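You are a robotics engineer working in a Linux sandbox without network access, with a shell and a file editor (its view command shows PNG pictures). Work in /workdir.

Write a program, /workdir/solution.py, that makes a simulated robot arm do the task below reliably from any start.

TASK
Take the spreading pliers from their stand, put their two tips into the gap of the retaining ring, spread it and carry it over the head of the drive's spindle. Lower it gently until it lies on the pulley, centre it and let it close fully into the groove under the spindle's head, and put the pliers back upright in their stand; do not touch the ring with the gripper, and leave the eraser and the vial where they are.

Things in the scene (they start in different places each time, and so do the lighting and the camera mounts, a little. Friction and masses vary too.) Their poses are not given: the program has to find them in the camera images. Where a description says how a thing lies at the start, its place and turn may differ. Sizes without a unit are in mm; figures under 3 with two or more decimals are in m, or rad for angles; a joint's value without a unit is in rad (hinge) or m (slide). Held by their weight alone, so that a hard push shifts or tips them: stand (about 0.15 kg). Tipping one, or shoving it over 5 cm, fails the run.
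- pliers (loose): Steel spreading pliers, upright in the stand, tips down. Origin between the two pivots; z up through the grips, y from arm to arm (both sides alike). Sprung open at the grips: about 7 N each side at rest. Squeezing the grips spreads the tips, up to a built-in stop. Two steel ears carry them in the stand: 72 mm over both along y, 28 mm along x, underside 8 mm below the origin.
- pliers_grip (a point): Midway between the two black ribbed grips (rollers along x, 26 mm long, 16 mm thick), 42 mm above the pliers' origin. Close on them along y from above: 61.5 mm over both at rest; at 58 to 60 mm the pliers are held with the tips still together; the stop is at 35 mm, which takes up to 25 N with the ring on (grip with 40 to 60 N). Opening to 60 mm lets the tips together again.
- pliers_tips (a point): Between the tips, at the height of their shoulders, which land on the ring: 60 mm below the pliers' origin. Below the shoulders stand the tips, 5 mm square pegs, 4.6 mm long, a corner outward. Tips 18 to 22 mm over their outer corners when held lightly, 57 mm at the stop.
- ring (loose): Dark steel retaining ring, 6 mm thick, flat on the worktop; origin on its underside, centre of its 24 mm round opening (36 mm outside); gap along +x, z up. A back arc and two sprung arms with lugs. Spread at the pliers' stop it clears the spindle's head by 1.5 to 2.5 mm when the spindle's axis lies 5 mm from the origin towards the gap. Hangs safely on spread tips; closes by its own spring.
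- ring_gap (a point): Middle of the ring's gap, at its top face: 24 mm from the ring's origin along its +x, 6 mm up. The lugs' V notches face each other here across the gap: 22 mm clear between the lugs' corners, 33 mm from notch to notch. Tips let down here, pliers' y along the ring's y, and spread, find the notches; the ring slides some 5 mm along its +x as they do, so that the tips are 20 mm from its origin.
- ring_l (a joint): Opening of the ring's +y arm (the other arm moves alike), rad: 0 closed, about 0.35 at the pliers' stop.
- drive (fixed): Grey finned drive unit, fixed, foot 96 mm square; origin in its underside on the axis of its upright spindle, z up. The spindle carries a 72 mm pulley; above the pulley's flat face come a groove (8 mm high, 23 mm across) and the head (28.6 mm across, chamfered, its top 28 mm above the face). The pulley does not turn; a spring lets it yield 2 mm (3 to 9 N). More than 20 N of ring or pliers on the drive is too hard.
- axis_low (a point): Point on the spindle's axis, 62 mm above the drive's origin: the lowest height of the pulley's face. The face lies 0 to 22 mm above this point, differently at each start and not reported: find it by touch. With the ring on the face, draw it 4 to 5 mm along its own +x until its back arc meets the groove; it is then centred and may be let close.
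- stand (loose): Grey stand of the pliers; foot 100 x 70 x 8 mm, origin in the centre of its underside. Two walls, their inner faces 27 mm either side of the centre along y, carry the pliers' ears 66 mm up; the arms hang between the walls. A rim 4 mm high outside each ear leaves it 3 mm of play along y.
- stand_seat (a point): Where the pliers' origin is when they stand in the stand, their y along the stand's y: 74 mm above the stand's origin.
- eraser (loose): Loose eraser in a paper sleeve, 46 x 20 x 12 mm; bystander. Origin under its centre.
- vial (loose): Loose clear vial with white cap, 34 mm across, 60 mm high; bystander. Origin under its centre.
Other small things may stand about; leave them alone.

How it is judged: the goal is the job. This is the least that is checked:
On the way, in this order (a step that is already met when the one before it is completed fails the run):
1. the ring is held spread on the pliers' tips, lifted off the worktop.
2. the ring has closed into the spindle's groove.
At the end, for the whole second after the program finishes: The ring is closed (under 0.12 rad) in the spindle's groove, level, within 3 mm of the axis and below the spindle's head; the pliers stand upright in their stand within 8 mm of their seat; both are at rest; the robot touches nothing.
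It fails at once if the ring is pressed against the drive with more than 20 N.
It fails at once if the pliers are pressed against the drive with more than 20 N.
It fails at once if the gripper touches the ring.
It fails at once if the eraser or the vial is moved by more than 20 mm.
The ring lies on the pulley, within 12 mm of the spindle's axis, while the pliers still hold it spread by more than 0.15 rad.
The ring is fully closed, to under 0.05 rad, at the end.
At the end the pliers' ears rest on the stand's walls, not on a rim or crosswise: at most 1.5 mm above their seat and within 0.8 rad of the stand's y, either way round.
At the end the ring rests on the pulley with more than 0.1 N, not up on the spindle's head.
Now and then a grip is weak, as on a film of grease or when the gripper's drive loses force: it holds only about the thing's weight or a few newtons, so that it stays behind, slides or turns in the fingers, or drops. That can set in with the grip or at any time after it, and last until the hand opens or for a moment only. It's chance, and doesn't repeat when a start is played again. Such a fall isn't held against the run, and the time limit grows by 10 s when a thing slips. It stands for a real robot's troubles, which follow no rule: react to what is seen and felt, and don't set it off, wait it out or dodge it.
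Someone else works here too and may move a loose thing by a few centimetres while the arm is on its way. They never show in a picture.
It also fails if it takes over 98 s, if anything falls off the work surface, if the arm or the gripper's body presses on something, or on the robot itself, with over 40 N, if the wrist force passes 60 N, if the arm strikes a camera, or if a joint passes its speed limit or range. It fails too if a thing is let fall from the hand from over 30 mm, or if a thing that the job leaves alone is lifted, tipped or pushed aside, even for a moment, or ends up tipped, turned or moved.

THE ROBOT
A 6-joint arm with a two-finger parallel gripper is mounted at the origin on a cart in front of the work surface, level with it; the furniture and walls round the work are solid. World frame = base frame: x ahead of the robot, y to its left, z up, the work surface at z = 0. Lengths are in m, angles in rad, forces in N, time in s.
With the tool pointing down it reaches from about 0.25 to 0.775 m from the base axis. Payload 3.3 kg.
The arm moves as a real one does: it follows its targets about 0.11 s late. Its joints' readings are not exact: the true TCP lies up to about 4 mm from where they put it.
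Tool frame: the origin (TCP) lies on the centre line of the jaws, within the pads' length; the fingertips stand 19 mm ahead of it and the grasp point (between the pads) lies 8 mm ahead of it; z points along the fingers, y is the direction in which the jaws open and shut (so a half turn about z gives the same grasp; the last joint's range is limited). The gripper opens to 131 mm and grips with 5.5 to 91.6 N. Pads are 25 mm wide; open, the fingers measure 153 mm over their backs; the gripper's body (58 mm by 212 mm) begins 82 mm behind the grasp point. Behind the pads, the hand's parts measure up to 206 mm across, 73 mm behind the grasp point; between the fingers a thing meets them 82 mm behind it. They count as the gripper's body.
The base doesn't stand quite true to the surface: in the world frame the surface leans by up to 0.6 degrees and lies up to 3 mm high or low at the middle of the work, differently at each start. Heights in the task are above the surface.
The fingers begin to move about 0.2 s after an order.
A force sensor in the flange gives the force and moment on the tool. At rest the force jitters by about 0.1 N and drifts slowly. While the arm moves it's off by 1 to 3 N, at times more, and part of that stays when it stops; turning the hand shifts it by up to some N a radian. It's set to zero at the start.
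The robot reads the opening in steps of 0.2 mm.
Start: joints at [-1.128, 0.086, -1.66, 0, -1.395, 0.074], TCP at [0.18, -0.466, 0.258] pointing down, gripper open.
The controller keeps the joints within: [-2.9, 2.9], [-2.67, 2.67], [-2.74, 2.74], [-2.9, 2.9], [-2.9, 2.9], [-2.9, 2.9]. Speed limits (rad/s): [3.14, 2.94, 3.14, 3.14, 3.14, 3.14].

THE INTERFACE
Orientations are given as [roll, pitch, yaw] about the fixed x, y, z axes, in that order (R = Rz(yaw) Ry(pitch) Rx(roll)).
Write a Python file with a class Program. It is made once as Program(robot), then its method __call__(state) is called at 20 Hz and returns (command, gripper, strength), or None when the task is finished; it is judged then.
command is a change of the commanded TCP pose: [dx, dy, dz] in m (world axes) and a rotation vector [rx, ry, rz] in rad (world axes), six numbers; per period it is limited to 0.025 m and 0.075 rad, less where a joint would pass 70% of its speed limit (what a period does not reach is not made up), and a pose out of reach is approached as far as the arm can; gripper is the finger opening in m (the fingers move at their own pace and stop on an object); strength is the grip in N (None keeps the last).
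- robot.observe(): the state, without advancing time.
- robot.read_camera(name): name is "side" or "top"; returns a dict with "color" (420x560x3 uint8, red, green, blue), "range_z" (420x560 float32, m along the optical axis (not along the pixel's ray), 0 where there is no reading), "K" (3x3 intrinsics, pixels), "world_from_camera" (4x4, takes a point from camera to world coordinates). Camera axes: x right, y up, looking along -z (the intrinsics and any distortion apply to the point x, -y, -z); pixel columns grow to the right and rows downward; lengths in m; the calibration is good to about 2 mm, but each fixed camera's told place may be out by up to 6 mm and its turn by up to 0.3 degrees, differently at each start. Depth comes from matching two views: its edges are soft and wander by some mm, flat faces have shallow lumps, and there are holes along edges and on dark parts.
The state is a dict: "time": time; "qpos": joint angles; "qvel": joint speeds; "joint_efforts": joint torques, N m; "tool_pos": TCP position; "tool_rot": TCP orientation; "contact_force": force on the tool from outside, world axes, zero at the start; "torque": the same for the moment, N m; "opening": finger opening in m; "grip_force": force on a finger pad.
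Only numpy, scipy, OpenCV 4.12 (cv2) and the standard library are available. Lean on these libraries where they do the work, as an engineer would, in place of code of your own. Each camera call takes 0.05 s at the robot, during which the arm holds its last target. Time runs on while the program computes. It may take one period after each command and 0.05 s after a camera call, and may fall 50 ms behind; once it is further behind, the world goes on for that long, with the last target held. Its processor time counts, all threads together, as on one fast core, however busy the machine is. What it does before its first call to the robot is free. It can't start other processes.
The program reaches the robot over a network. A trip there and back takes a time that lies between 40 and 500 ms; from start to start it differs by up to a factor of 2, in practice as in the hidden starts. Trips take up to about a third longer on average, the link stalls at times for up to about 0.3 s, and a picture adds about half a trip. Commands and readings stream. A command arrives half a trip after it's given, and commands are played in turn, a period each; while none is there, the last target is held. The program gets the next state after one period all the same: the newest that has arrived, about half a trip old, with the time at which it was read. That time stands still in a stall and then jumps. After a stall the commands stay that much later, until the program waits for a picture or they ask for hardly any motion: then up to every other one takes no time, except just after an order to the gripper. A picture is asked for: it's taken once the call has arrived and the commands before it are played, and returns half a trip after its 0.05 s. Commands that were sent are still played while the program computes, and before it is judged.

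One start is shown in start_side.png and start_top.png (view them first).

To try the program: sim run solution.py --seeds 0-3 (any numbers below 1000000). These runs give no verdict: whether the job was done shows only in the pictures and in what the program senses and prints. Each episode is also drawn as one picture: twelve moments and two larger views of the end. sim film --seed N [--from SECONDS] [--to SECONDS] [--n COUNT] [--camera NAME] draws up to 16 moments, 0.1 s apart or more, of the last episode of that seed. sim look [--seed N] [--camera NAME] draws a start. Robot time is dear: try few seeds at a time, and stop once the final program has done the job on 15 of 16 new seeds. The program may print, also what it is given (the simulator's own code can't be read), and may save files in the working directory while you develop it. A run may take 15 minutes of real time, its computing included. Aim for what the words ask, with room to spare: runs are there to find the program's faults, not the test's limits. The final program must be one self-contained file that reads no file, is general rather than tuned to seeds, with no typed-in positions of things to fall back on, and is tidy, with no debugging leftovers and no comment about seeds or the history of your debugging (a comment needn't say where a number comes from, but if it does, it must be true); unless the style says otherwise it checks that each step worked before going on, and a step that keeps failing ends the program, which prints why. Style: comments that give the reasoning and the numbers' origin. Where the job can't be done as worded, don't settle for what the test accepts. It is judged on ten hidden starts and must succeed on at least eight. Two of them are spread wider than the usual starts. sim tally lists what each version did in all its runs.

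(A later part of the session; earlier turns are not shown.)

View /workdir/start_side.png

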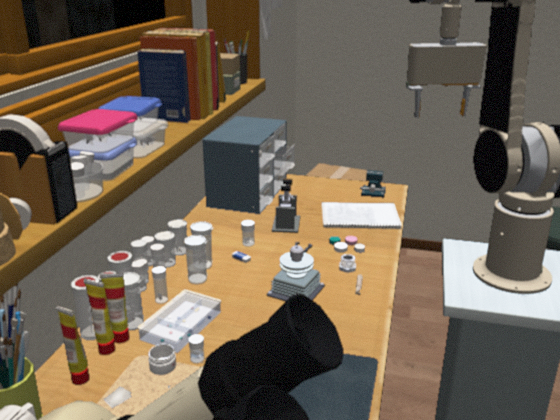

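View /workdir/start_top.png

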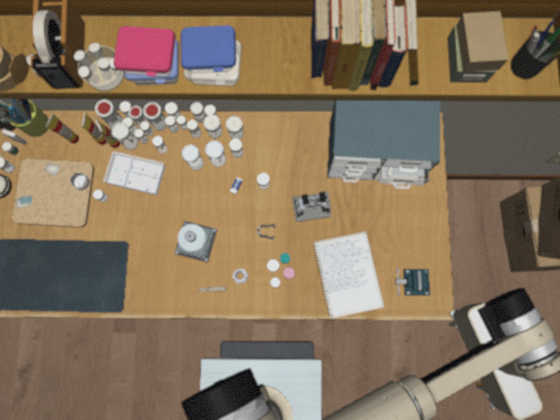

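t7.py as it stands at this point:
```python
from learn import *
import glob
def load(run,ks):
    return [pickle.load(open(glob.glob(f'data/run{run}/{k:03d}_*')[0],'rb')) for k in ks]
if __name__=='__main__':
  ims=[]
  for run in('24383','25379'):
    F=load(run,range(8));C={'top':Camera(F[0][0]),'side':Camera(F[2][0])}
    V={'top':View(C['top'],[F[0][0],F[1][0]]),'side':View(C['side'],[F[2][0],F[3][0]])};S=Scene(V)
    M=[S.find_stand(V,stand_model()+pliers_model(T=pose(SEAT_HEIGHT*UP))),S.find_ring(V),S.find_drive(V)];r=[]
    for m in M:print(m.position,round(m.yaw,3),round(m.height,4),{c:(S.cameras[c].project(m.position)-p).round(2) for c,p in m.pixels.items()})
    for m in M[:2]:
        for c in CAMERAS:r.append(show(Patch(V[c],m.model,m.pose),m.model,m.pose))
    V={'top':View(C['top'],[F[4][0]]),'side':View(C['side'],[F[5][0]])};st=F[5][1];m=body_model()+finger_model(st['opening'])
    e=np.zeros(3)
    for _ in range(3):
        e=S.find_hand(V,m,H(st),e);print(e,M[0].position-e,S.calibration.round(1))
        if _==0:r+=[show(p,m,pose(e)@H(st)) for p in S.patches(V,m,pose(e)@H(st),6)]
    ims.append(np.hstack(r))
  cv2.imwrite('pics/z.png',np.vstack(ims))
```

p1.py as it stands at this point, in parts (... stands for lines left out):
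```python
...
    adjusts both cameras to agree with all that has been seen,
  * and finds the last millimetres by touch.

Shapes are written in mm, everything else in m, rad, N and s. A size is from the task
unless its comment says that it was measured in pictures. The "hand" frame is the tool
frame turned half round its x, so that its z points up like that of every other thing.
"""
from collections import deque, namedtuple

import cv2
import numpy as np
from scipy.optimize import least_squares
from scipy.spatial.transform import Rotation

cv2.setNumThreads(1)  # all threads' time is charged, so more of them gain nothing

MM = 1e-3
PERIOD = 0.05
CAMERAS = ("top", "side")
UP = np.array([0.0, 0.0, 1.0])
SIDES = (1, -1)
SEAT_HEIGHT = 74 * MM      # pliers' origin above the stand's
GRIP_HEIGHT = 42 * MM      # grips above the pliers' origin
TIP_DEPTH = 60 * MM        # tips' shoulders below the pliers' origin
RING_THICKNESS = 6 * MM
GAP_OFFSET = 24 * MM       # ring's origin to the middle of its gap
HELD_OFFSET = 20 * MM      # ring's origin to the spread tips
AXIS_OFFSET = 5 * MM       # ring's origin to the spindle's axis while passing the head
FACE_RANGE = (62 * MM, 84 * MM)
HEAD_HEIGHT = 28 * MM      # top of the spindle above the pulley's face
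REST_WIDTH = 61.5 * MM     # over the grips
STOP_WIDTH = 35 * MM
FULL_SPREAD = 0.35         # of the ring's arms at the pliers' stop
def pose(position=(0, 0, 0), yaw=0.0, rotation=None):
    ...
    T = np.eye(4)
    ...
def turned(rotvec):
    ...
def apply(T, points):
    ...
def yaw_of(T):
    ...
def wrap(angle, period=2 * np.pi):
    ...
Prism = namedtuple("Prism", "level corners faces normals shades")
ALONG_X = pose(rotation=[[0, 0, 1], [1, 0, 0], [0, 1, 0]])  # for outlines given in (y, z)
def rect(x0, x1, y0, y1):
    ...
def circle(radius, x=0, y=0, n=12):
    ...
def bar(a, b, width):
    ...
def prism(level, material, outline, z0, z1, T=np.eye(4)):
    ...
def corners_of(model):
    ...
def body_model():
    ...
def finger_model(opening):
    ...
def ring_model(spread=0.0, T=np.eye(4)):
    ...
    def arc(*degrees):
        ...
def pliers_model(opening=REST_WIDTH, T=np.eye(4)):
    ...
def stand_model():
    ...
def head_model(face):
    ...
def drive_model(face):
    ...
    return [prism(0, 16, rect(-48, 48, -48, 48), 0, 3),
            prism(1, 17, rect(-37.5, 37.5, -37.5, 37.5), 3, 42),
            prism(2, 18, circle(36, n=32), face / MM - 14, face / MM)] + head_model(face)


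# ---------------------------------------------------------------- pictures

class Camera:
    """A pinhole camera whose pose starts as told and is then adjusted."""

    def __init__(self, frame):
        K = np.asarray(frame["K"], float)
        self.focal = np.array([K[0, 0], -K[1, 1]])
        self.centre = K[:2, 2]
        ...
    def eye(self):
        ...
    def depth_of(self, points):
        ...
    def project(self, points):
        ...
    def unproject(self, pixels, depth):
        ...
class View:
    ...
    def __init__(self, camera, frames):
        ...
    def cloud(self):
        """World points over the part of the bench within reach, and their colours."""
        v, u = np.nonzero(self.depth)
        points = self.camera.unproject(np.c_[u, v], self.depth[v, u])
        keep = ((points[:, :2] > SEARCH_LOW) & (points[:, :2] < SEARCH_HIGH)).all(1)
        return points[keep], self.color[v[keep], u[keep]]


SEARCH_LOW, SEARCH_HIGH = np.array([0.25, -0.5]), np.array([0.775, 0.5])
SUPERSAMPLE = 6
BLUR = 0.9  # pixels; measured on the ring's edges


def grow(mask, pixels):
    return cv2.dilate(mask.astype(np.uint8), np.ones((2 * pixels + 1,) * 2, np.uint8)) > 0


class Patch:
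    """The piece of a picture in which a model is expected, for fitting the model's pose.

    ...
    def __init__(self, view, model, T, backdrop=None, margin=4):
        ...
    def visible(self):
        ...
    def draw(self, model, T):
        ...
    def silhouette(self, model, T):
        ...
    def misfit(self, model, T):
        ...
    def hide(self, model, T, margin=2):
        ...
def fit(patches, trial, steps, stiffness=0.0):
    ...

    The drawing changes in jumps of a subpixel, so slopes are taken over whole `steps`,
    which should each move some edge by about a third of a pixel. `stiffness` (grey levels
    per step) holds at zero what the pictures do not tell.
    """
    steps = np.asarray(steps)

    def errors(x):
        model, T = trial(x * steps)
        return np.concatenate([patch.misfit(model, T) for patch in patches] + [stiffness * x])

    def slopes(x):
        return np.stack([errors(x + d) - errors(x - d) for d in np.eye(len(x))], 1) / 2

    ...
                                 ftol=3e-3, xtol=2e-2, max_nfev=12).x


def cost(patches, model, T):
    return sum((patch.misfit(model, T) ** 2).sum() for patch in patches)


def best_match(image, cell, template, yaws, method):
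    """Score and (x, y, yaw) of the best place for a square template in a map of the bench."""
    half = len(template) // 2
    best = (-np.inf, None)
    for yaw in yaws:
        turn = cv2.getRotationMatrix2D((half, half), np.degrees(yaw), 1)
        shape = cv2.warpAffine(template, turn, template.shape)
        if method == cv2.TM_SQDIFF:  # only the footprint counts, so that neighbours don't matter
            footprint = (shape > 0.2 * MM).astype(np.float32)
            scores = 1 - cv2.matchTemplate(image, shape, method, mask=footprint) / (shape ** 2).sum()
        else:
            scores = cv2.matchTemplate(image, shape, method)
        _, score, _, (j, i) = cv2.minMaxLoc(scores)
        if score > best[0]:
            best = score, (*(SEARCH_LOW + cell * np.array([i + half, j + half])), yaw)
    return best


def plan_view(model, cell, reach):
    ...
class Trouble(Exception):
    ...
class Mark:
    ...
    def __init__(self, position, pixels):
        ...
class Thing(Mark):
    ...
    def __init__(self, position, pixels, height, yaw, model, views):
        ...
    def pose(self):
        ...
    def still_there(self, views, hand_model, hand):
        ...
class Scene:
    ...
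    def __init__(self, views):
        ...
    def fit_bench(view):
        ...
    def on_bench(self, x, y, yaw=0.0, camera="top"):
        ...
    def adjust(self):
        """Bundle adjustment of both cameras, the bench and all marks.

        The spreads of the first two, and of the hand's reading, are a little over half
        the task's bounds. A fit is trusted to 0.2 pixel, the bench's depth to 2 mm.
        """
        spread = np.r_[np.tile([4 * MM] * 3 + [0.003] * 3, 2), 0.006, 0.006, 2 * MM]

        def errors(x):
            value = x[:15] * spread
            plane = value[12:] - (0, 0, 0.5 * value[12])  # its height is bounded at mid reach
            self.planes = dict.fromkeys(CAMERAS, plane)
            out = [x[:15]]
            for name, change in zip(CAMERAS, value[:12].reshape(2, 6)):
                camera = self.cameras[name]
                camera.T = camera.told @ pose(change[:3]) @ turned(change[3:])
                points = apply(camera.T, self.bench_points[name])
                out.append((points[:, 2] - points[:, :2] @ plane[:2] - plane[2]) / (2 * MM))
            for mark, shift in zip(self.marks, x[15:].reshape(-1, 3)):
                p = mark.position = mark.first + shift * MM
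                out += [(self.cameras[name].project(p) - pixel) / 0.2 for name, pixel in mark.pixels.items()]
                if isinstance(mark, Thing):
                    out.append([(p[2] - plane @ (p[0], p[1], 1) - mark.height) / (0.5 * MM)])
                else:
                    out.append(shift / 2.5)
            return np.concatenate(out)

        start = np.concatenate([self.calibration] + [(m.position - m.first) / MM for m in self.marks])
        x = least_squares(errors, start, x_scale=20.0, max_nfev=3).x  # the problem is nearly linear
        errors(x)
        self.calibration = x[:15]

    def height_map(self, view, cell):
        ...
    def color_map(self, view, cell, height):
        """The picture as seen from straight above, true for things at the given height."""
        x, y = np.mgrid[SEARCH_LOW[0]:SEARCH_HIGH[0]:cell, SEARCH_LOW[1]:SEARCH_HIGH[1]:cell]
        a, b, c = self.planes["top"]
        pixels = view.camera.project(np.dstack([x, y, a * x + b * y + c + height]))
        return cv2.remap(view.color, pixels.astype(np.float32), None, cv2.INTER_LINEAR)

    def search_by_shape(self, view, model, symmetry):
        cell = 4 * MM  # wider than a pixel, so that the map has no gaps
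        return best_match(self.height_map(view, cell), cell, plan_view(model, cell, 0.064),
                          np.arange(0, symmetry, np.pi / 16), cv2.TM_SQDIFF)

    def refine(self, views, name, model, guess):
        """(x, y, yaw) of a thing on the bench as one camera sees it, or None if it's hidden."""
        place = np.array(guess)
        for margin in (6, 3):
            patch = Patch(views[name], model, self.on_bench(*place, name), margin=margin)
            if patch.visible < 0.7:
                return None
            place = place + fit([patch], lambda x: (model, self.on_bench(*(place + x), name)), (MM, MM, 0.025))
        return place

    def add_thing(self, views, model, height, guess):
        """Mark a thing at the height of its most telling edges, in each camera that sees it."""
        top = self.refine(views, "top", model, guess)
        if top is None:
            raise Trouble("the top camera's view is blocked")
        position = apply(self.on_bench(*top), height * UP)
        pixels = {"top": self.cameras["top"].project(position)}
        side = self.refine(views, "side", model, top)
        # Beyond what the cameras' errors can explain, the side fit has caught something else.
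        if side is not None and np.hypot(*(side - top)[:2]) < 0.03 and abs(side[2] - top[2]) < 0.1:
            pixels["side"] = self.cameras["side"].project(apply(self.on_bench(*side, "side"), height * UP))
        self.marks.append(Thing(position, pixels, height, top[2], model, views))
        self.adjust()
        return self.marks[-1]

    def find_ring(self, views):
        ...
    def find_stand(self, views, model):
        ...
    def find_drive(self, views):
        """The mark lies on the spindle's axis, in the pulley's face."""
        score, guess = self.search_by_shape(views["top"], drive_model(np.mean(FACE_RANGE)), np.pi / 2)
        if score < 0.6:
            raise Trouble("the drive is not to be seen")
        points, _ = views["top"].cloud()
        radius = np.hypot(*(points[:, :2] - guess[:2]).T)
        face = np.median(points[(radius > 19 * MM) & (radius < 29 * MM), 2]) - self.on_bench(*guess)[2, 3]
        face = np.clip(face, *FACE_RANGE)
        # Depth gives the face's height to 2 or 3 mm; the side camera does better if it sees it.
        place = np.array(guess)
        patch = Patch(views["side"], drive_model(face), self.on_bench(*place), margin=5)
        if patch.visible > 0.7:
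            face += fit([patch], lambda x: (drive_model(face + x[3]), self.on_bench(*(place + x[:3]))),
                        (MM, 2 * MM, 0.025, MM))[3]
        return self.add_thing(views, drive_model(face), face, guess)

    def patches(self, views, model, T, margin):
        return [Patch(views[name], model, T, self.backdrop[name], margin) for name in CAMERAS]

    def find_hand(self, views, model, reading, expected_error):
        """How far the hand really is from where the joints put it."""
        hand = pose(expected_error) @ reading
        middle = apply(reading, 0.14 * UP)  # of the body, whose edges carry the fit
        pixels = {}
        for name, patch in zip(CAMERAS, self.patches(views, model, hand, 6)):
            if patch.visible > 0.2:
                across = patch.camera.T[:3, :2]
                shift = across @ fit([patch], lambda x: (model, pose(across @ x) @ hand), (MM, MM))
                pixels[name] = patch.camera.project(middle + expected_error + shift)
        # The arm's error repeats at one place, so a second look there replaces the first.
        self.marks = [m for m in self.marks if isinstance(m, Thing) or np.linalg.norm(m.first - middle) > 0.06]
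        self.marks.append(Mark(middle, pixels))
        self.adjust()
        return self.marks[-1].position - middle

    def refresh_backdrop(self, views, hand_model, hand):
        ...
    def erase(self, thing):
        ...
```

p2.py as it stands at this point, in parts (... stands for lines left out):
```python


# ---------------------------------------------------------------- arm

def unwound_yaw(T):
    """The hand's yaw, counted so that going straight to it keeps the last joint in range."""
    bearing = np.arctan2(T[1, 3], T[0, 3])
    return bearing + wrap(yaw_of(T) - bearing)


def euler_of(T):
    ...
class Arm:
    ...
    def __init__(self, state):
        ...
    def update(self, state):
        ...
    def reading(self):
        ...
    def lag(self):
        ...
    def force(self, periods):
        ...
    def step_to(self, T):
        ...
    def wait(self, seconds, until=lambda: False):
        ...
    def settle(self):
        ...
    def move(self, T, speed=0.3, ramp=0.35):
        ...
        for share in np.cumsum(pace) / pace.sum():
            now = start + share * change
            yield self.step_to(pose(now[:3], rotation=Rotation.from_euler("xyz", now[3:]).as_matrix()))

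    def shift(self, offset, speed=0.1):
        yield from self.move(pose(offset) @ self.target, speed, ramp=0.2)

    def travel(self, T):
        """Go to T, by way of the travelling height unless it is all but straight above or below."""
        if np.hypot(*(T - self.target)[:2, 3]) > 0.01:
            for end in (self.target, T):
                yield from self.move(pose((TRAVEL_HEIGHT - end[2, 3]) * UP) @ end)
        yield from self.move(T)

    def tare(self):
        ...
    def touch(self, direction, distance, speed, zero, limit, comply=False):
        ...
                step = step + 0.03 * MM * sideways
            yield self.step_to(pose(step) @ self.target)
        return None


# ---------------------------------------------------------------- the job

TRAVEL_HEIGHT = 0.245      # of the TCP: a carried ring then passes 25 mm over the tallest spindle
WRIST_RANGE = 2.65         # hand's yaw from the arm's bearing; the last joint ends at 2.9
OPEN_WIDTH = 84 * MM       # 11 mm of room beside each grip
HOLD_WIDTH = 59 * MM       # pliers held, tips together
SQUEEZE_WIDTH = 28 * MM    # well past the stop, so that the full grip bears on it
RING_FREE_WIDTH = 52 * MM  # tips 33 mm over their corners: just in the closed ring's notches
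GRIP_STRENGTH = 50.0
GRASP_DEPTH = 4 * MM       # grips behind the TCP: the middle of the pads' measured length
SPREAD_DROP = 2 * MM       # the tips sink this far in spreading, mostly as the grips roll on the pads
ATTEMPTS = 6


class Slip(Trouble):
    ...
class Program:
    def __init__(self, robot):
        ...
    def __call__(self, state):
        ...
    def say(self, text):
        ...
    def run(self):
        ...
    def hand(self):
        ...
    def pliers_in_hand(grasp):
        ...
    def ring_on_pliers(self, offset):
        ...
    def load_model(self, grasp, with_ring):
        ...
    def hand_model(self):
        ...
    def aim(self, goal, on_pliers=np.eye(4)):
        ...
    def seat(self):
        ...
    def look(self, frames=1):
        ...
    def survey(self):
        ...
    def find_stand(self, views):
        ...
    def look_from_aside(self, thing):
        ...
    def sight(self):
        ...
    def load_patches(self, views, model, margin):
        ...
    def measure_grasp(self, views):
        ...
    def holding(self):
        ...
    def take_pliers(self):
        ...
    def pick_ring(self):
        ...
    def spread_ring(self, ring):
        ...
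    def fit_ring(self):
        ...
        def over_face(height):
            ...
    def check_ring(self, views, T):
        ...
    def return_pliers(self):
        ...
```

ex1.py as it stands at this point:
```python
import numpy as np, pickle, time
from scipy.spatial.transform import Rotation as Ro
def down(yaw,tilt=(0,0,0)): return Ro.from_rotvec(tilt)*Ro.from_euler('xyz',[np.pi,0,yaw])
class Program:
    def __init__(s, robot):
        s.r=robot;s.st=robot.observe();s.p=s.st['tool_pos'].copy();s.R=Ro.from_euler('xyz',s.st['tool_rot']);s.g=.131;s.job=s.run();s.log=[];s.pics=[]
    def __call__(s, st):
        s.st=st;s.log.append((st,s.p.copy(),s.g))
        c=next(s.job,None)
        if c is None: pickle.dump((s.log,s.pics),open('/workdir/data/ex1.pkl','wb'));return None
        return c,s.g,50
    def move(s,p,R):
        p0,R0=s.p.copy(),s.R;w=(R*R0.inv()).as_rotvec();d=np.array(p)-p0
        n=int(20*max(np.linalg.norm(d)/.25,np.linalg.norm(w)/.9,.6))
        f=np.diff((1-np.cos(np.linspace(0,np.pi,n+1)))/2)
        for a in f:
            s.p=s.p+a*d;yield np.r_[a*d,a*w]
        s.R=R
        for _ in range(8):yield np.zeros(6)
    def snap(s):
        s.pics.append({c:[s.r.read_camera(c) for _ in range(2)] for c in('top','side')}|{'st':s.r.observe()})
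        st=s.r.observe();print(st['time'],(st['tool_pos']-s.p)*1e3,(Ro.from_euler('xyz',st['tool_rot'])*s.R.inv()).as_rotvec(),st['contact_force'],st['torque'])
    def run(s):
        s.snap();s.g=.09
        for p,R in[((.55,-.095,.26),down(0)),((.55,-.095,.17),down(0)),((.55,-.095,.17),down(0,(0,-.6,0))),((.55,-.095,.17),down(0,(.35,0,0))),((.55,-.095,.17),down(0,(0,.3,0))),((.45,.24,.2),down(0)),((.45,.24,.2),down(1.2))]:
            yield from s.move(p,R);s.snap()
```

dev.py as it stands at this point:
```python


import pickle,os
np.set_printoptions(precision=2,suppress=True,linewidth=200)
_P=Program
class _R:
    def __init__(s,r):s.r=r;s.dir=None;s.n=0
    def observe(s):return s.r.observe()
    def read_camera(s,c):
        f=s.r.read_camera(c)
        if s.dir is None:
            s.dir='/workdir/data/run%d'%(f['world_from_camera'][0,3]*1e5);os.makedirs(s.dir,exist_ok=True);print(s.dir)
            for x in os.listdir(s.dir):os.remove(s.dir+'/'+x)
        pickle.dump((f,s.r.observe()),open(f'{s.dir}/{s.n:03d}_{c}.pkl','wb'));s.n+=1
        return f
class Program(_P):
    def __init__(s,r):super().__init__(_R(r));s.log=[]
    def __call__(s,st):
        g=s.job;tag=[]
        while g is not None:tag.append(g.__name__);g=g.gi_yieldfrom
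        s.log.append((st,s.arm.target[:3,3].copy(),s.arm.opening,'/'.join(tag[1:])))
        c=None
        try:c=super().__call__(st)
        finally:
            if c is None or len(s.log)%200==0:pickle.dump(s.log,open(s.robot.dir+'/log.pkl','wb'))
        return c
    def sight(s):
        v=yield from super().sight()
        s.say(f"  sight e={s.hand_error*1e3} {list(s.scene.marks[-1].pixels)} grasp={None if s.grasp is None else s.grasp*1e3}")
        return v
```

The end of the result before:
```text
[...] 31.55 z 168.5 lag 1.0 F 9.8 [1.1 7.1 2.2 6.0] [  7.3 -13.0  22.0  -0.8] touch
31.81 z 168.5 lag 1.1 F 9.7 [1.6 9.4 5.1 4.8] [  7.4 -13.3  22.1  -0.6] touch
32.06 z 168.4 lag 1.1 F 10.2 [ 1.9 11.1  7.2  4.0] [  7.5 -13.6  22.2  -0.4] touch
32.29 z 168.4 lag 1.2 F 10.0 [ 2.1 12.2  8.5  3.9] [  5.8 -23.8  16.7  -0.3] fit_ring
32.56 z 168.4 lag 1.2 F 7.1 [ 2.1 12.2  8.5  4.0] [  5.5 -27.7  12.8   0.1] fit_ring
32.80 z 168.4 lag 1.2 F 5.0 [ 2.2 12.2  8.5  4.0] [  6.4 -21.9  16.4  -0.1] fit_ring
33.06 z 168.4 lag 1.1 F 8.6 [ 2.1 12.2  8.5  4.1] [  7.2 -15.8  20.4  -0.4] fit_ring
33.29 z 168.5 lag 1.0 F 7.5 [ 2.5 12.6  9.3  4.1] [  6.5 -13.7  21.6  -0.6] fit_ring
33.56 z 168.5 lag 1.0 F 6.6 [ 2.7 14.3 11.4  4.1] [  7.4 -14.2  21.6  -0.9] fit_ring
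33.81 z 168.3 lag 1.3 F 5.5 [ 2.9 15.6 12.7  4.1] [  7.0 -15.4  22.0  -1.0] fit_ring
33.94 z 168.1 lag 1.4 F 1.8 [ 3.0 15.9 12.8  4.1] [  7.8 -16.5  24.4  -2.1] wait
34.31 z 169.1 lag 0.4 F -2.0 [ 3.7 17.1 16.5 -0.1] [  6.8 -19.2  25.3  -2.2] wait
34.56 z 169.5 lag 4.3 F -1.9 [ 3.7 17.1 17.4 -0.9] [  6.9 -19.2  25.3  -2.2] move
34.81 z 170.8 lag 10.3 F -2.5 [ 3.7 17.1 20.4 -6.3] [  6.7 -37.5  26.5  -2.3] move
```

```bash
cd /workdir; python3 - <<'E'
def sub(a,b,new):
    global s
    i=s.index(a);j=s.index(b,i) if b else len(s);s=s[:i]+new+s[j:]
def rep(a,b):
    global s
    assert a in s,a
    s=s.replace(a,b)
s=open('p1.py').read()
rep("from collections import deque, namedtuple\n","from collections import deque, namedtuple\nfrom itertools import product\n")
rep('''SEARCH_LOW, SEARCH_HIGH = np.array([0.25, -0.5]), np.array([0.775, 0.5])
SUPERSAMPLE = 6
BLUR = 0.9  # pixels; measured on the ring's edges


''','')
rep('''class Camera:''','''SEARCH_LOW, SEARCH_HIGH = np.array([0.25, -0.5]), np.array([0.775, 0.5])  # the bench within reach
SUPERSAMPLE = 6  # a pixel is nearly 3 mm on the bench; models are drawn to 0.5 mm
BLUR = 0.9       # pixels; measured on the ring's edges


class Camera:''')
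rep('''def best_match(''','''def best_of(patches, trial, *ranges):
    """The best x on a grid: a start for fit(), which only finds its way from a pixel or two off."""
    return min(map(np.array, product(*ranges)), key=lambda x: cost(patches, *trial(x)))


def best_match(''')
rep('''the task's bounds. A fit is trusted to 0.2 pixel, the bench's depth to 2 mm.
''','''the task's bounds. The bench's depth is trusted to 2 mm and a fit to a fraction of a
        pixel; the side camera's less, as it sees things against clutter. With the Cauchy
        loss a side fit that has gone astray is outvoted.
''')
rep('''        def errors(x):
            value =''','''        pixel_spread = {"top": 0.12, "side": 0.3}

        def errors(x):
            value =''')
s=s.replace("2 * MM]\n\n        pixel_spread","2 * MM]\n        pixel_spread")
rep('''- pixel) / 0.2 for name, pixel in mark.pixels.items()]''','''- pixel) / pixel_spread[name]
                        for name, pixel in mark.pixels.items()]''')
rep('''        x = least_squares(errors, start, x_scale=20.0, max_nfev=3).x  # the problem is nearly linear
''','''        x = least_squares(errors, start, x_scale=20.0, max_nfev=3).x  # the problem is nearly linear
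        if abs(errors(x)).max() > 2.5:
            x = least_squares(errors, x, x_scale=20.0, loss="cauchy", f_scale=1.5, max_nfev=20).x
''')
sub("    def search_by_shape","    def add_thing",'''    def search_by_shape(self, view, model, symmetry):
        cell = 4 * MM  # wider than a pixel, so that the map has no gaps
        return best_match(self.height_map(view, cell), cell, plan_view(model, cell, 0.064),
                          np.arange(0, symmetry, np.pi / 16), cv2.TM_SQDIFF)

    def refine(self, views, name, model, guess):
        """(x, y, yaw) of a thing on the bench as one camera sees it, or None if it's hidden."""
        place = np.array(guess)

        def trial(x):
            return model, self.on_bench(*(place + x), name)

        patch = Patch(views[name], *trial(0), margin=7)
        if patch.visible < 0.7:
            return None
        if name == "side":  # the guess is the top camera's, and the two may differ by 20 mm
            place += best_of([patch], trial, np.linspace(-0.02, 0.02, 11), np.linspace(-0.02, 0.02, 5), [0])
        for margin in (5, 3):
            patch = Patch(views[name], *trial(0), margin=margin)
            if patch.visible < 0.7:
                return None
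            place += fit([patch], trial, (MM, MM, 0.025))
        return place

''')
rep('''        place = np.array(guess)
        patch = Patch(views["side"], drive_model(face), self.on_bench(*place), margin=5)
        if patch.visible > 0.7:
            face +=''','''        place = self.refine(views, "side", drive_model(face), guess)
        if place is not None:
            patch = Patch(views["side"], drive_model(face), self.on_bench(*place))
            face +=''')
rep('''    def patches(self''','''    def pliers_in_stand(self, stand):
        """Whether the top camera sees both black grips where seated pliers have them."""
        view = stand.views["top"]
        grips = [(0, s * 22.75 * MM, SEAT_HEIGHT + GRIP_HEIGHT) for s in SIDES]
        u, v = np.rint(view.camera.project(apply(stand.pose, grips))).astype(int).T
        patch = Patch(view, stand.model, stand.pose)
        offset = fit([patch], lambda x: (stand_model() + pliers_model(T=pose((*x, SEAT_HEIGHT))), stand.pose),
                     (MM, MM))
        black = view.color[v, u].mean(1).max() < 0.6 * np.median(patch.color[patch.outline])
        return black and np.hypot(*offset) < 6 * MM  # 8 mm are allowed

    def find_ring_on_drive(self, views, drive, yaw, heights):
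        """Pose and spread of a ring let go round the spindle at about this yaw, or None."""
        centred = pose(drive.position, yaw)

        def trial(x):
            return ring_model(x[4]), centred @ pose(x[:3], x[3])

        reach = [prism(0, 0, circle(34), 0, max(heights) / MM + 6)]
        patches = [Patch(views[name], reach, centred, drive.views[name].color, 2) for name in CAMERAS]
        for patch in patches:
            patch.hide(head_model(drive.height), drive.pose, 0)
        patches = [patch for patch in patches if patch.visible > 0.4]
        if not patches:
            return None
        start = best_of(patches, trial, np.arange(-12, 1, 3) * MM, [0], heights, (-0.15, 0, 0.15), (0, 0.2))
        free = np.array([1, 1, len(heights) > 1, 1, 1])
        x = start + free * fit(patches, lambda x: trial(start + free * x), (MM, MM, MM, 0.03, 0.02), 10.0)
        bare = trial(x + (0, 0, -1, 0, 0))  # the ring drawn out of sight
        if cost(patches, *trial(x)) > 0.8 * cost(patches, *bare):
            return None
        return trial(x)[1], x[4]

    def patches(self''')
rep('''                shift = across @ fit([patch], lambda x: (model, pose(across @ x) @ hand), (MM, MM))
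                pixels[name] = patch.camera.project(middle + expected_error + shift)
''','''
                def trial(x):
                    return model, pose(across @ x) @ hand

                start = best_of([patch], trial, grid, grid)
                shift = start + fit([patch], lambda x: trial(start + x), (MM, MM))
                pixels[name] = patch.camera.project(middle + expected_error + across @ shift)
''')
rep('''        pixels = {}
        for name, patch in zip''','''        first_time = all(isinstance(mark, Thing) for mark in self.marks)
        grid = (-7 * MM, 0, 7 * MM) if first_time else (0,)
        pixels = {}
        for name, patch in zip''')
open('p1.py','w').write(s)

s=open('p2.py').read()
sub("    def travel(",None,'''    def rise(self):
        yield from self.move(pose((TRAVEL_HEIGHT - self.target[2, 3]) * UP) @ self.target)

    def travel(self, T):
        """Go to T, by way of the travelling height unless it is all but straight above or below."""
        if np.hypot(*(T - self.target)[:2, 3]) > 0.01:
            yield from self.rise()
            yield from self.move(pose((TRAVEL_HEIGHT - T[2, 3]) * UP) @ T)
        yield from self.move(T)

    def tare(self):
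        """The force at rest. The sensor's zero wanders, so only changes from this count."""
        yield from self.settle()
        yield from self.wait(0.2)
        return self.force(4)

    def touch(self, direction, distance, speed, zero, limit, comply=False):
        """Creep along until something resists with `limit`; returns the Contact, or None.

        The target is never more than 1 mm and 0.35 s of travel ahead of the reading, so a
        stalled link cannot drive the arm far in. With `comply` the hand gives way to
        sideways forces above the sensor's wander, slowly because they are felt late.
        """
        start = self.target[:3, 3]
        end = self.state["time"] + 2 * distance / speed + 1
        while self.state["time"] < end and (self.state["tool_pos"] - start) @ direction < distance:
            force = self.force(2) - zero
            along = direction * (force @ direction)
            if -force @ direction > limit:
                return Contact(self.state["tool_pos"] + along / CONTACT_STIFFNESS, force)
            step = direction * speed * PERIOD * (self.lag @ direction < MM + 0.35 * speed)
            if comply and np.linalg.norm(force - along) > 1.2:
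                step = step + 0.03 * MM * (force - along)
            yield self.step_to(pose(step) @ self.target)
        return None

    def float_at(self, height, zero):
        """After touching down, lift clear and hold the given height without pressing.

        While it is in contact the arm's joints stick until the target is 2 to 4 mm the
        other way, so the target is raised until the force goes and only then set right.
        """
        def step_to_height(z):
            return self.step_to(pose((z - self.target[2, 3]) * UP) @ self.target)

        for extra in np.arange(0.5, 7, 0.3) * MM:
            yield step_to_height(height + extra)
            if (self.force(2) - zero)[2] < 1.0:
                break
        yield step_to_height(height)
        yield from self.wait(0.4)  # until the overshoot shows in the readings
        yield from self.wait(1.5, lambda: abs(self.lag[2]) < 0.4 * MM)


# ---------------------------------------------------------------- the job

WRIST_RANGE = 2.65         # hand's yaw from the arm's bearing; the last joint ends at 2.9
OPEN_WIDTH = 84 * MM       # 11 mm of room beside each grip
HOLD_WIDTH = 59 * MM       # pliers held, tips together
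SQUEEZE_WIDTH = 28 * MM    # well past the stop, so that the full grip bears on it
RING_FREE_WIDTH = 51 * MM  # measured: from here on the ring no longer pushes back
GRIP_STRENGTH = 50.0
GRASP_DEPTH = 4 * MM       # grips behind the TCP: the middle of the pads' measured length
ROLL_DOWN = 2.5 * MM       # the 8 mm radius grips roll 0.32 rad down the pads when squeezed
ATTEMPTS = 5


class Slip(Trouble):
    """The hand does not hold the pliers as it should."""


class Lost(Trouble):
    """The pliers are no longer in the hand."""


def bearing_of(thing):
    return np.arctan2(thing.position[1], thing.position[0])


def pliers_in_hand(grasp):
    x, z, roll, pitch = grasp  # the jaws themselves fix y and yaw
    return pose((x, 0, z)) @ turned((0, pitch, 0)) @ turned((roll, 0, 0)) @ pose(-GRIP_HEIGHT * UP)


class Program:
    def __init__(self, robot):
        self.robot = robot
        self.arm = Arm(robot.observe())
        self.cameras = {}
        self.scene = self.drive = None
        self.stand = self.ring = None  # as last seen; the ring only while it lies on the bench
        self.stand_seen = False        # since the pliers were last taken or put back
        self.hand_error = np.zeros(3)  # true position of the hand less its reading
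        self.grasp = None              # x, z, roll and pitch of the grips in the hand, if held
        self.grasp_bad = False
        self.ring_turn = 0.0           # ring's yaw less the hand's: none or half a turn
        self.ring_held = self.ring_fitted = False
        self.job = self.run()

    def __call__(self, state):
        self.arm.update(state)
        command = next(self.job, None)
        return None if command is None else (command, self.arm.opening, GRIP_STRENGTH)

    def say(self, text):
        print(f"{self.arm.state['time']:5.1f} s: {text}")

    # ------------------------------------------------------------ order of work

    def run(self):
        for _ in range(ATTEMPTS):
            try:
                yield from self.watch_grip(self.work())
                self.say("done")
                return
            except Trouble as trouble:
                reason = str(trouble)
                self.say(reason)
                yield from self.back_out(trouble)
        self.say(f"giving up after {ATTEMPTS} attempts: {reason}")

    def work(self):
        """Whatever is still to be done."""
        if self.drive is None:
            yield from self.survey()
        if self.grasp_bad:
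            yield from self.return_pliers()  # the stand is the one place to take a fresh grip
        if not self.ring_fitted:
            if self.grasp is None:
                yield from self.take_pliers()
            if not self.ring_held:
                yield from self.pick_ring()
            yield from self.fit_ring()
        if self.grasp is not None:
            yield from self.return_pliers()
        yield from self.check_pliers()

    def watch_grip(self, steps):
        """Pass the commands on, but break off when the fingers tell of a slip for 0.2 s."""
        empty = yielding = 0
        for command in steps:
            yield command
            state = self.arm.state
            empty = empty + 1 if self.grasp is not None and self.hand_empty() else 0
            yielding = yielding + 1 if self.ring_held and state["opening"] > STOP_WIDTH + 2 * MM else 0
            if empty >= 4:
                raise Lost("the pliers have slipped out of the hand")
            if yielding >= 4:
                raise Slip("the grip has given way to the ring's spring")

    def back_out(self, trouble):
        """Bring the hand to a safe place, and what is believed into line with what is felt."""
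        arm = self.arm
        yield from arm.settle()
        if self.grasp is None or isinstance(trouble, Lost):
            self.ring_held = False
            yield from self.let_go()
        elif not (self.ring_held and arm.state["opening"] < STOP_WIDTH):
            self.ring_held = False
            self.grasp_bad |= isinstance(trouble, Slip)
            while arm.opening < HOLD_WIDTH:  # no faster than the pliers' spring follows
                arm.opening = min(arm.opening + 1.5 * MM, HOLD_WIDTH)
                yield np.zeros(6)
            yield from arm.wait(1.0, lambda: arm.state["opening"] > HOLD_WIDTH - MM)
        yield from arm.rise()

    def hand_empty(self):
        """No force on the pads, and the fingers are closer together than the grips are wide."""
        return self.arm.state["grip_force"] < 0.5 and self.arm.state["opening"] < REST_WIDTH - MM

    def holding_firmly(self):
        """The pliers' 7 N spring is being overcome."""
        return self.arm.state["grip_force"] > 4 and self.arm.state["opening"] < REST_WIDTH - MM

    # ------------------------------------------------------------ where things are

    @property
    def hand(self):
        return pose(self.hand_error) @ self.arm.reading

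    def ring_on_pliers(self, offset):
        return pose(yaw=self.ring_turn) @ pose((-offset, 0, -TIP_DEPTH - RING_THICKNESS))

    def load_model(self, grasp, with_ring):
        """The fingers and what they hold, in the hand's frame."""
        opening = self.arm.state["opening"]
        model = finger_model(opening)
        if grasp is not None:
            pliers = pliers_in_hand(grasp)
            model += pliers_model(opening, pliers)
            if with_ring:
                model += ring_model(FULL_SPREAD, pliers @ self.ring_on_pliers(HELD_OFFSET))
        return model

    def hand_model(self):
        return body_model() + self.load_model(self.grasp, self.ring_held)

    def aim(self, goal, on_pliers=np.eye(4)):
        """The arm's target that brings a frame fixed to the pliers to `goal`."""
        lean = self.grasp[2:]
        level = np.r_[self.grasp[:2], lean * (abs(lean) > 0.02)]  # less is within the fit's noise
        rotation = goal[:3, :3] @ (pliers_in_hand(level) @ on_pliers)[:3, :3].T
        offset = rotation @ (pliers_in_hand(self.grasp) @ on_pliers)[:3, 3]
        return pose(goal[:3, 3] - offset - self.hand_error, rotation=rotation)

    def seat(self):
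        """The pliers' pose in the stand, the way round that suits the wrist."""
        bearing = bearing_of(self.stand)
        return pose(self.stand.position, bearing + wrap(self.stand.yaw - bearing, np.pi))

    def fitting_yaw(self):
        """The ring's yaw on the drive: back towards the top camera, which then sees under the hand."""
        away = self.drive.position - self.cameras["top"].eye
        bearing = bearing_of(self.drive)
        turn = wrap(np.arctan2(away[1], away[0]) - self.ring_turn - bearing)
        return bearing + np.clip(turn, -WRIST_RANGE, WRIST_RANGE) + self.ring_turn

    # ------------------------------------------------------------ looking

    def look(self, frames=1):
        yield from self.arm.settle()
        views = {}
        for name in CAMERAS:
            shots = [self.robot.read_camera(name) for _ in range(frames)]
            views[name] = View(self.cameras.setdefault(name, Camera(shots[0])), shots)
        self.arm.update(self.robot.observe())
        if np.linalg.norm(self.arm.lag) > 4 * MM:  # motion that the controller clipped is not made up
            self.arm.target = self.arm.reading
        return views

    def survey(self):
        views = yield from self.look(frames=2)
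        self.scene = Scene(views)
        self.ring = self.scene.find_ring(views)
        if self.ring is None:
            raise Trouble("the ring is not to be seen")
        self.find_stand(views)
        self.drive = self.scene.find_drive(views)

    def find_stand(self, views):
        pliers = pliers_model(T=pose(SEAT_HEIGHT * UP)) if self.grasp is None else []
        self.stand = self.scene.find_stand(views, stand_model() + pliers)
        self.stand_seen = True

    def look_from_aside(self, thing):
        """Look with the arm drawn in and swung to a thing's left, the side where its links lie."""
        bearing = bearing_of(thing) + 0.35
        yaw = np.clip(unwound_yaw(self.arm.target), bearing - WRIST_RANGE, bearing + WRIST_RANGE)
        yield from self.arm.travel(pose((0.42 * np.cos(bearing), 0.42 * np.sin(bearing), TRAVEL_HEIGHT), yaw))
        views = yield from self.look()
        self.scene.refresh_backdrop(views, self.hand_model(), self.hand)
        return views

    def sight(self):
        """Look, and measure the hand and how the pliers sit in it."""
        views = yield from self.look()
        self.hand_error = self.scene.find_hand(views, self.hand_model(), self.arm.reading, self.hand_error)
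        if self.grasp is not None:
            self.measure_grasp(views)
        return views

    def load_patches(self, views, margin):
        patches = self.scene.patches(views, self.load_model(self.grasp, self.ring_held), self.hand, margin)
        for patch in patches:
            patch.hide(body_model(), self.hand)
        patches = [patch for patch in patches if patch.visible > 0.1]
        if not patches:
            raise Trouble("neither camera sees the pliers")
        return patches

    def measure_grasp(self, views):
        hand, before = self.hand, self.grasp

        def trial(x):
            return self.load_model(self.grasp + x, self.ring_held), hand

        def refine():
            patches = self.load_patches(views, 5)
            self.grasp = self.grasp + fit(patches, trial, (MM, MM, 0.01, 0.01), stiffness=30.0)
            return cost(patches, *trial(0)) / cost(patches, self.load_model(None, False), hand)

        unexplained = refine()
        self.say(f"DBG unexplained {unexplained:.2f}")
        if unexplained > 0.8:  # hardly better than bare fingers: seek wherever they can have slid
            self.grasp = np.array([before[0], 0, 0, 0])
            self.grasp += best_of(self.load_patches(views, 16), trial, [0], np.arange(-18, 19, 4) * MM,
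                                  (-0.15, 0, 0.15), np.linspace(-0.4, 0.4, 11))
            refine()
        tips_moved = np.linalg.norm((pliers_in_hand(self.grasp) - pliers_in_hand(before)) @ (0, 0, -TIP_DEPTH, 1))
        # With the ring on, or on the way to the stand anyway, the new measurement has to do.
        if tips_moved > 7 * MM and not (self.ring_held or self.ring_fitted or self.grasp_bad):
            raise Slip(f"the pliers have slid {tips_moved / MM:.0f} mm in the fingers")

    def measure_held_ring(self, views):
        """The ring's pose on the pliers. Its droop is fitted but left out: the pulley levels it."""
        hand, pliers = self.hand, pliers_in_hand(self.grasp)
        bare = self.load_model(self.grasp, False)
        nominal = self.ring_on_pliers(HELD_OFFSET)
        tips = pose((HELD_OFFSET, 0, 0))

        def trial(x):
            droop = tips @ turned((0, x[2], 0)) @ np.linalg.inv(tips)
            return bare + ring_model(FULL_SPREAD + x[3], pliers @ nominal @ pose((*x[:2], 0)) @ droop), hand

        patches = self.load_patches(views, 3)
        for patch in patches:
            patch.used &= grow(patch.silhouette(ring_model(FULL_SPREAD, pliers @ nominal), hand), 3)
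        x = fit(patches, trial, (MM, MM, 0.03, 0.02), stiffness=20.0)
        self.say(f"DBG held ring {x*1e3} {cost(patches, *trial(x)) / cost(patches, bare, hand):.2f}")
        if cost(patches, *trial(x)) > 0.7 * cost(patches, bare, hand):
            self.ring_held = False
            raise Trouble("the ring is no longer on the tips")
        return nominal @ pose((*x[:2], 0))

    def hover_over_stand(self, target):
        """Go to target(), and make sure from there that the stand has not been moved meanwhile."""
        for attempt in range(3):
            if not self.stand_seen:
                self.find_stand((yield from self.look_from_aside(self.stand)))
            yield from self.arm.travel(target())
            views = yield from self.sight()
            there = self.stand.still_there(views, self.hand_model(), self.hand)
            if there or (there is None and attempt):
                return
            self.say("looking for the stand again")
            self.stand_seen = False
        raise Trouble("the stand is never where it was seen")

    def check_pliers(self):
        if not self.stand_seen:
            self.find_stand((yield from self.look_from_aside(self.stand)))
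        if not self.scene.pliers_in_stand(self.stand):
            self.stand_seen = False
            raise Trouble("the pliers are not standing in their stand")

    # ------------------------------------------------------------ pliers

    def take_pliers(self):
        arm = self.arm
        arm.opening = OPEN_WIDTH
        yield from self.check_pliers()
        yield from self.hover_over_stand(lambda: pose(0.085 * UP) @ self.seat())  # fingertips 16 mm over the grips
        yield from arm.move(pose((GRIP_HEIGHT - GRASP_DEPTH) * UP - self.hand_error) @ self.seat(), 0.08)
        arm.opening = HOLD_WIDTH
        self.stand_seen = False
        yield from arm.wait(1.5, self.holding_firmly)
        yield from arm.wait(0.15)
        if not self.holding_firmly():
            raise Trouble("the fingers got no firm hold of the pliers")
        self.grasp = np.array([0, GRASP_DEPTH, 0, 0])
        yield from arm.shift(0.07 * UP, 0.15)  # tips clear of the rims
        yield from arm.settle()
        if not self.holding_firmly():
            raise Slip("the grip on the pliers has weakened")
        self.say("pliers taken")

    def return_pliers(self):
        arm = self.arm
        yield from self.hover_over_stand(lambda: self.aim(pose(0.08 * UP) @ self.seat()))  # tips 19 mm over the rims
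        seated = self.aim(self.seat())
        yield from arm.move(pose(0.07 * UP) @ seated, 0.1, ramp=0.2)
        yield from arm.move(pose(9 * MM * UP) @ seated, 0.1)  # ears 5 mm over the rims
        zero = yield from arm.tare()
        # 1.2 N is less than the pliers weigh (1.7 N measured), so it is felt through a weak grip too.
        contact = yield from arm.touch(-UP, 16 * MM, 6 * MM, zero, 1.2)
        self.say(f"DBG seat touch {contact and (contact.position-seated[:3,3])*1e3}")
        if contact is None and not self.grasp_bad:
            raise Slip("the pliers were not felt to land in the stand")
        if contact and contact.position[2] - seated[2, 3] > 3 * MM:  # a rim would stop them 4 mm early
            raise Trouble("the pliers came down short of their seat")
        yield from self.let_go()
        yield from arm.shift(0.05 * UP, 0.2)
        self.say("pliers put back")

    def let_go(self):
        self.grasp, self.grasp_bad, self.stand_seen = None, False, False
        self.arm.opening = OPEN_WIDTH
        yield from self.arm.wait(1.5, lambda: self.arm.state["opening"] > OPEN_WIDTH - 5 * MM)

    # ------------------------------------------------------------ ring

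    def pick_ring(self):
        for attempt in range(3):
            fresh = attempt > 0 or self.ring is None
            if fresh:
                views = yield from self.look_from_aside(self.ring or self.drive)
                self.ring = self.scene.find_ring(views)
            if self.ring is None:
                yield from self.pick_ring_on_drive(views)
                return
            self.ring_turn = np.pi * (abs(wrap(self.ring.yaw - bearing_of(self.ring))) > WRIST_RANGE)
            yield from self.arm.travel(self.aim(pose(0.03 * UP) @ self.ring.pose, self.ring_on_pliers(GAP_OFFSET)))
            views = yield from self.sight()
            there = self.ring.still_there(views, self.hand_model(), self.hand)
            if there or (there is None and fresh):  # if it's hidden, the look just taken has to do
                ring, self.ring = self.ring, None
                self.scene.refresh_backdrop(views, self.hand_model(), self.hand)
                self.scene.erase(ring)
                yield from self.spread_ring(ring.pose)
                return
            self.say("looking for the ring again")
        raise Trouble("the ring is never where it was seen")

    def pick_ring_on_drive(self, views):
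        """Take up again a ring that closed round the spindle too early or off centre."""
        found = self.scene.find_ring_on_drive(views, self.drive, self.fitting_yaw(), np.arange(0, 25, 6) * MM)
        if found is None:
            raise Trouble("the ring is neither on the bench nor round the spindle")
        ring, spread = found
        self.say(f"DBG on drive {(ring[:3,3]-self.drive.position)*1e3} {spread}")
        ring = ring @ pose((-(GAP_OFFSET - HELD_OFFSET) * spread / FULL_SPREAD, 0, 0))  # open lugs lie further back
        yield from self.arm.travel(self.aim(pose(0.04 * UP) @ ring, self.ring_on_pliers(GAP_OFFSET)))
        yield from self.sight()
        # This ring cannot slide to the tips, so they go to where it will clear the head.
        tips = self.drive.position + (HELD_OFFSET - AXIS_OFFSET) * ring[:3, 0]
        yield from self.spread_ring(ring, (tips - apply(ring, (GAP_OFFSET, 0, 0))) * (1, 1, 0))

    def spread_ring(self, ring, drift=np.zeros(3)):
        arm = self.arm
        landing = self.aim(ring, self.ring_on_pliers(GAP_OFFSET))
        yield from arm.move(pose(9 * MM * UP) @ landing, 0.08)  # pegs 4 mm above the ring
        zero = yield from arm.tare()
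        contact = yield from arm.touch(-UP, 14 * MM, 5 * MM, zero, 1.5)
        self.say(f"DBG ring touch {contact and (contact.position-landing[:3,3])*1e3}")
        if contact is None:
            raise Trouble("the tips were not felt to land on the ring")
        # In trials good landings were felt 1 to 3.5 mm early; pegs on a lug add their 4.6 mm.
        if contact.position[2] - landing[2, 3] > 4.6 * MM:
            raise Trouble("the tips did not go into the ring's gap")
        # The tips sink as they spread; start from so high that they end up just on the ring.
        yield from arm.float_at(contact.position[2] + ROLL_DOWN - MM, zero)
        start, pushes = arm.target, []
        end = arm.state["time"] + 3
        while arm.state["time"] < end and arm.state["grip_force"] < 0.8 * GRIP_STRENGTH:
            arm.opening = max(arm.opening - MM, SQUEEZE_WIDTH)
            if STOP_WIDTH + 2 * MM < arm.state["opening"] < RING_FREE_WIDTH - 5 * MM:
                pushes.append(arm.state["grip_force"])
            yield arm.step_to(pose(drift * np.interp(arm.opening, (STOP_WIDTH, RING_FREE_WIDTH), (1, 0))) @ start)
        self.say(f"DBG spread {np.median(pushes):.1f} {arm.force(2)-zero}")
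        if arm.state["opening"] > STOP_WIDTH + MM:
            raise Slip("the grip is too weak to spread the ring")
        if pushes and np.median(pushes) < 11:  # measured: 9 N for the pliers alone, 15 to 22 N with the ring
            raise Trouble("the tips spread without the ring")
        self.grasp[1] -= ROLL_DOWN
        self.ring_held = True
        yield from arm.shift(0.03 * UP)
        self.say("ring spread and lifted")

    def fit_ring(self):
        yaw = self.fitting_yaw()
        zero = yield from self.lower_ring(yaw)
        yield from self.close_ring(yaw, zero)
        views = yield from self.look_from_aside(self.drive)
        found = self.scene.find_ring_on_drive(views, self.drive, yaw, [0.0])
        if found is None:
            raise Trouble("the ring is not to be seen on the pulley")
        ring, spread = found
        off_axis = np.linalg.norm(ring[:3, 3] - self.drive.position)
        self.say(f"DBG fitted {apply(np.linalg.inv(pose(self.drive.position,yaw)),ring[:3,3])*1e3}")
        # 3 mm and 0.05 rad are allowed; the fit is good to about 0.5 mm and 0.01 rad.
        if off_axis > 2.5 * MM or spread > 0.04:
            raise Trouble(f"the ring sits {off_axis / MM:.1f} mm off the axis, {spread:.2f} rad open")
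        self.ring_fitted = True
        self.say(f"ring fitted, {off_axis / MM:.1f} mm off the axis, {spread:.2f} rad open")
        self.find_stand(views)

    def lower_ring(self, yaw):
        """Over the head and on to the pulley. Returns the force sensor's zero."""
        arm = self.arm
        on_pliers = self.ring_on_pliers(HELD_OFFSET)

        def over_face(height):
            return self.aim(pose(self.drive.position, yaw) @ pose((-AXIS_OFFSET, 0, height)), on_pliers)

        yield from arm.travel(over_face(HEAD_HEIGHT + 0.018))
        on_pliers = self.measure_held_ring((yield from self.sight()))
        face = over_face(0)[2, 3]
        yield from arm.move(over_face(HEAD_HEIGHT + 3 * MM), 0.06)
        zero = yield from arm.tare()
        for _ in range(4):
            # The face was seen to within 3 mm; from there on, half the speed keeps the landing soft.
            contact = yield from arm.touch(-UP, arm.target[2, 3] - face - 6 * MM, 8 * MM, zero, 2.5, comply=True)
            if contact is None:
                contact = yield from arm.touch(-UP, 11 * MM, 4 * MM, zero, 2.5, comply=True)
            self.say(f"DBG face touch {contact and ((contact.position-over_face(0)[:3,3])*1e3,contact.force)}")
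            if contact is None:
                raise Trouble("the ring was not felt to land on the pulley")
            if contact.position[2] - face < 7 * MM:
                # The groove is 2 mm higher than the ring. Pressing would add friction enough to
                # swing the pliers in the fingers rather than draw the ring along.
                yield from arm.float_at(contact.position[2] + 0.3 * MM, zero)
                return zero
            # Caught on the head: its chamfer pushes the way that the ring has to go.
            push = contact.force * (1, 1, 0)
            yield from arm.shift(8 * MM * UP + 1.5 * MM * push / max(np.linalg.norm(push), 0.5))
            yield from arm.settle()
        raise Trouble("the ring does not pass the spindle's head")

    def close_ring(self, yaw, zero):
        arm = self.arm
        ahead = pose(yaw=yaw)[:3, 0]
        self.ring_held = False  # under the head it can't be lifted away: from here on it is let go
        p = arm.target[:3, 3]  # DBG
        # 5.5 mm bring the back arc to the groove, which is 1 mm narrower than the ring's opening.
        contact = yield from arm.touch(ahead, AXIS_OFFSET + 1.5 * MM, 4 * MM, zero, 2.5)
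        self.say(f"DBG draw {(arm.state['tool_pos']-p)@ahead*1e3:.1f} {arm.force(2)-zero} {arm.lag*1e3}")
        # The notches swing forward as the ring closes; the tips follow, or they would push it back out.
        start = arm.target
        for opening in np.linspace(arm.state["opening"], HOLD_WIDTH, 36):
            arm.opening = opening
            closed = np.interp(opening, (STOP_WIDTH, RING_FREE_WIDTH), (0, 1))
            yield arm.step_to(pose(ahead * closed * (GAP_OFFSET - HELD_OFFSET)) @ start)
        yield from arm.wait(1.0, lambda: arm.state["opening"] > HOLD_WIDTH - MM)
        self.grasp[1] += ROLL_DOWN
        yield from arm.shift(0.012 * UP, 0.04)
''')
rep('''def unwound_yaw''','''TRAVEL_HEIGHT = 0.245      # of the TCP: a carried ring then passes 25 mm over the tallest spindle
CONTACT_STIFFNESS = 7000   # N/m; measured with the tips on the bench

Contact = namedtuple("Contact", "position force")  # the TCP's reading where the force began


def unwound_yaw''')
rep('''        pace = np''','''        if seconds < 1e-4:
            return
        pace = np''')
open('p2.py','w').write(s)
s=open('dev.py').read()
rep('''        return c
''','''        if c is None:
            pk={}
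            for st,_,_,t in s.log:
                for k in('spread_ring','lower_ring','close_ring','return_pliers'):
                    if k in t:pk[k]=max(pk.get(k,-9),round(float(st['contact_force'][2])+1.8,1))
            print('peak Fz',pk)
        return c
''')
rep("while g is not None:tag.append(g.__name__);g=g.gi_yieldfrom","while g is not None:tag.append(g.__name__);g=g.gi_frame.f_locals['steps'] if g.__name__=='watch_grip' else g.gi_yieldfrom")
s+='''
_bm=best_match
def best_match(*a):
    r=_bm(*a);print('   match %.2f'%r[0],np.array(r[1]),end=';');return r
'''
open('dev.py','w').write(s)
E
cat > t8.py <<'E'
from t7 import *
import p1,os,time
bm=p1.best_match
def b(*a):
    r=bm(*a);im=a[0].copy();c=((np.array(r[1][:2])-SEARCH_LOW)/a[1]).astype(int);h=int((.06 if a[1]>.003 else .035)/a[1]);im[c[0]-h:c[0]+h,c[1]-h:c[1]+h]=np.median(im[c[0]-h:c[0]+h,c[1]-h]) 
    print(' match %.2f/%.2f'%(r[0],bm(im,*a[1:])[0]),end='');return r
p1.best_match=b
for d in sorted(glob.glob('data/run*')):
    run=d[8:];F=load(run,range(6));C={'top':Camera(F[0][0]),'side':Camera(F[2][0])}
    V={'top':View(C['top'],[F[0][0],F[1][0]]),'side':View(C['side'],[F[2][0],F[3][0]])};S=Scene(V)
    M=[S.find_ring(V),S.find_stand(V,stand_model()+pliers_model(T=pose(SEAT_HEIGHT*UP))),S.find_drive(V)];ok=S.pliers_in_stand(M[1])
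    V={'top':View(C['top'],[F[4][0]]),'side':View(C['side'],[F[5][0]])};st=F[5][1];m=body_model()+finger_model(st['opening'])
    e=S.find_hand(V,m,H(st),np.zeros(3))
    n=len(os.listdir(d))-1
    if n>10:
        F=load(run,(n-4,n-3));V={c:View(C[c],[f[0]]) for c,f in zip(CAMERAS,F)};S.find_stand(V,stand_model())
        a=M[2].position-C['top'].eye;r=S.find_ring_on_drive(V,M[2],np.arctan2(a[1],a[0]),[0.]);print(' ring',r and ((r[0][:3,3]-M[2].position)*1e3,r[1]),end='')
    print('\n',run,ok,e*1e3,abs(S.calibration).max().round(1),[(S.cameras['side'].project(m.position)-m.pixels['side']).round(2) for m in S.marks if 'side' in m.pixels])
E
export OMP_NUM_THREADS=1 OPENBLAS_NUM_THREADS=1; python3 t8.py
```

```text
 match 0.92/0.64 match 0.78/0.60 match 0.95/0.73 match 0.77/0.52 ring (array([-1.6553, -0.8173,  0.    ]), np.float64(-0.0011781679115645317))
 24383 True [-0.1087  2.7434  5.2961] 1.5 [array([-0.05, -0.3 ]), array([0.3 , 0.04]), array([-0.17,  0.18])]
 match 0.93/0.59 match 0.78/0.60 match 0.95/0.73 match 0.78/0.48 ring (array([-7.0475, -6.3929,  0.    ]), np.float64(0.02281289710989087))
 24742 True [0.2152 1.7662 0.1174] 1.8 [array([ 0.18, -0.7 ]), array([0.11, 0.05]), array([-0.24,  0.4 ]), array([-0.09, -0.01]), array([0.07, 0.02])]
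 match 0.94/0.57 match 0.80/0.58 match 0.91/0.76 match 0.81/0.49 ring (array([-1.3602, -1.1137,  0.    ]), np.float64(-0.003515968636592128))
 25245 True [0.0106 0.9858 0.8067] 1.1 [array([ 0.2 , -0.06]), array([-0.18, -0.01]), array([-0.02, -0.06])]
 match 0.94/0.60 match 0.81/0.54 match 0.90/0.76 match 0.77/0.48 ring (array([-5.6339, -6.7669,  0.    ]), np.float64(0.026680088676905096))
 25379 True [3.0235 2.8394 0.658 ] 1.0 [array([ 0.06, -0.07]), array([-0.03, -0.  ])]
 match 0.93/0.62 match 0.85/0.57 match 0.91/0.77 match 0.75/0.48 ring (array([-0.5476, -1.896 ,  0.    ]), np.float64(-0.0010382106557112487))
 26545 True [-0.0966  2.4124  0.7858] 1.5 [array([ 0.12, -0.13]), array([ 0.02, -0.  ]), array([-0.15,  0.01])]
 match 0.94/0.68 match 0.77/0.62 match 0.96/0.73 match 0.77/0.50 ring (array([-0.399 , -1.1621,  0.    ]), np.float64(-0.0012287294470342408))
 26589 True [0.1358 1.7233 0.198 ] 1.0 [array([ 0.01, -0.16]), array([0.01, 0.02])]
 match 0.96/0.58 match 0.82/0.55 match 0.93/0.71 match 0.78/0.50 ring (array([-6.6755, -5.7296,  0.    ]), np.float64(0.024903624594060786))
 27106 True [ 0.2849  2.3941 -0.9152] 1.5 [array([ 0.08, -0.2 ]), array([-0.16,  0.09]), array([ 0.01, -0.02]), array([ 0.13, -0.2 ])]
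 match 0.95/0.58 match 0.86/0.56 match 0.94/0.73
 28217 True [ 0.4632  1.1504 -1.3229] 1.3 [array([0.09, 0.07]), array([-0.07, -0.07])]
```

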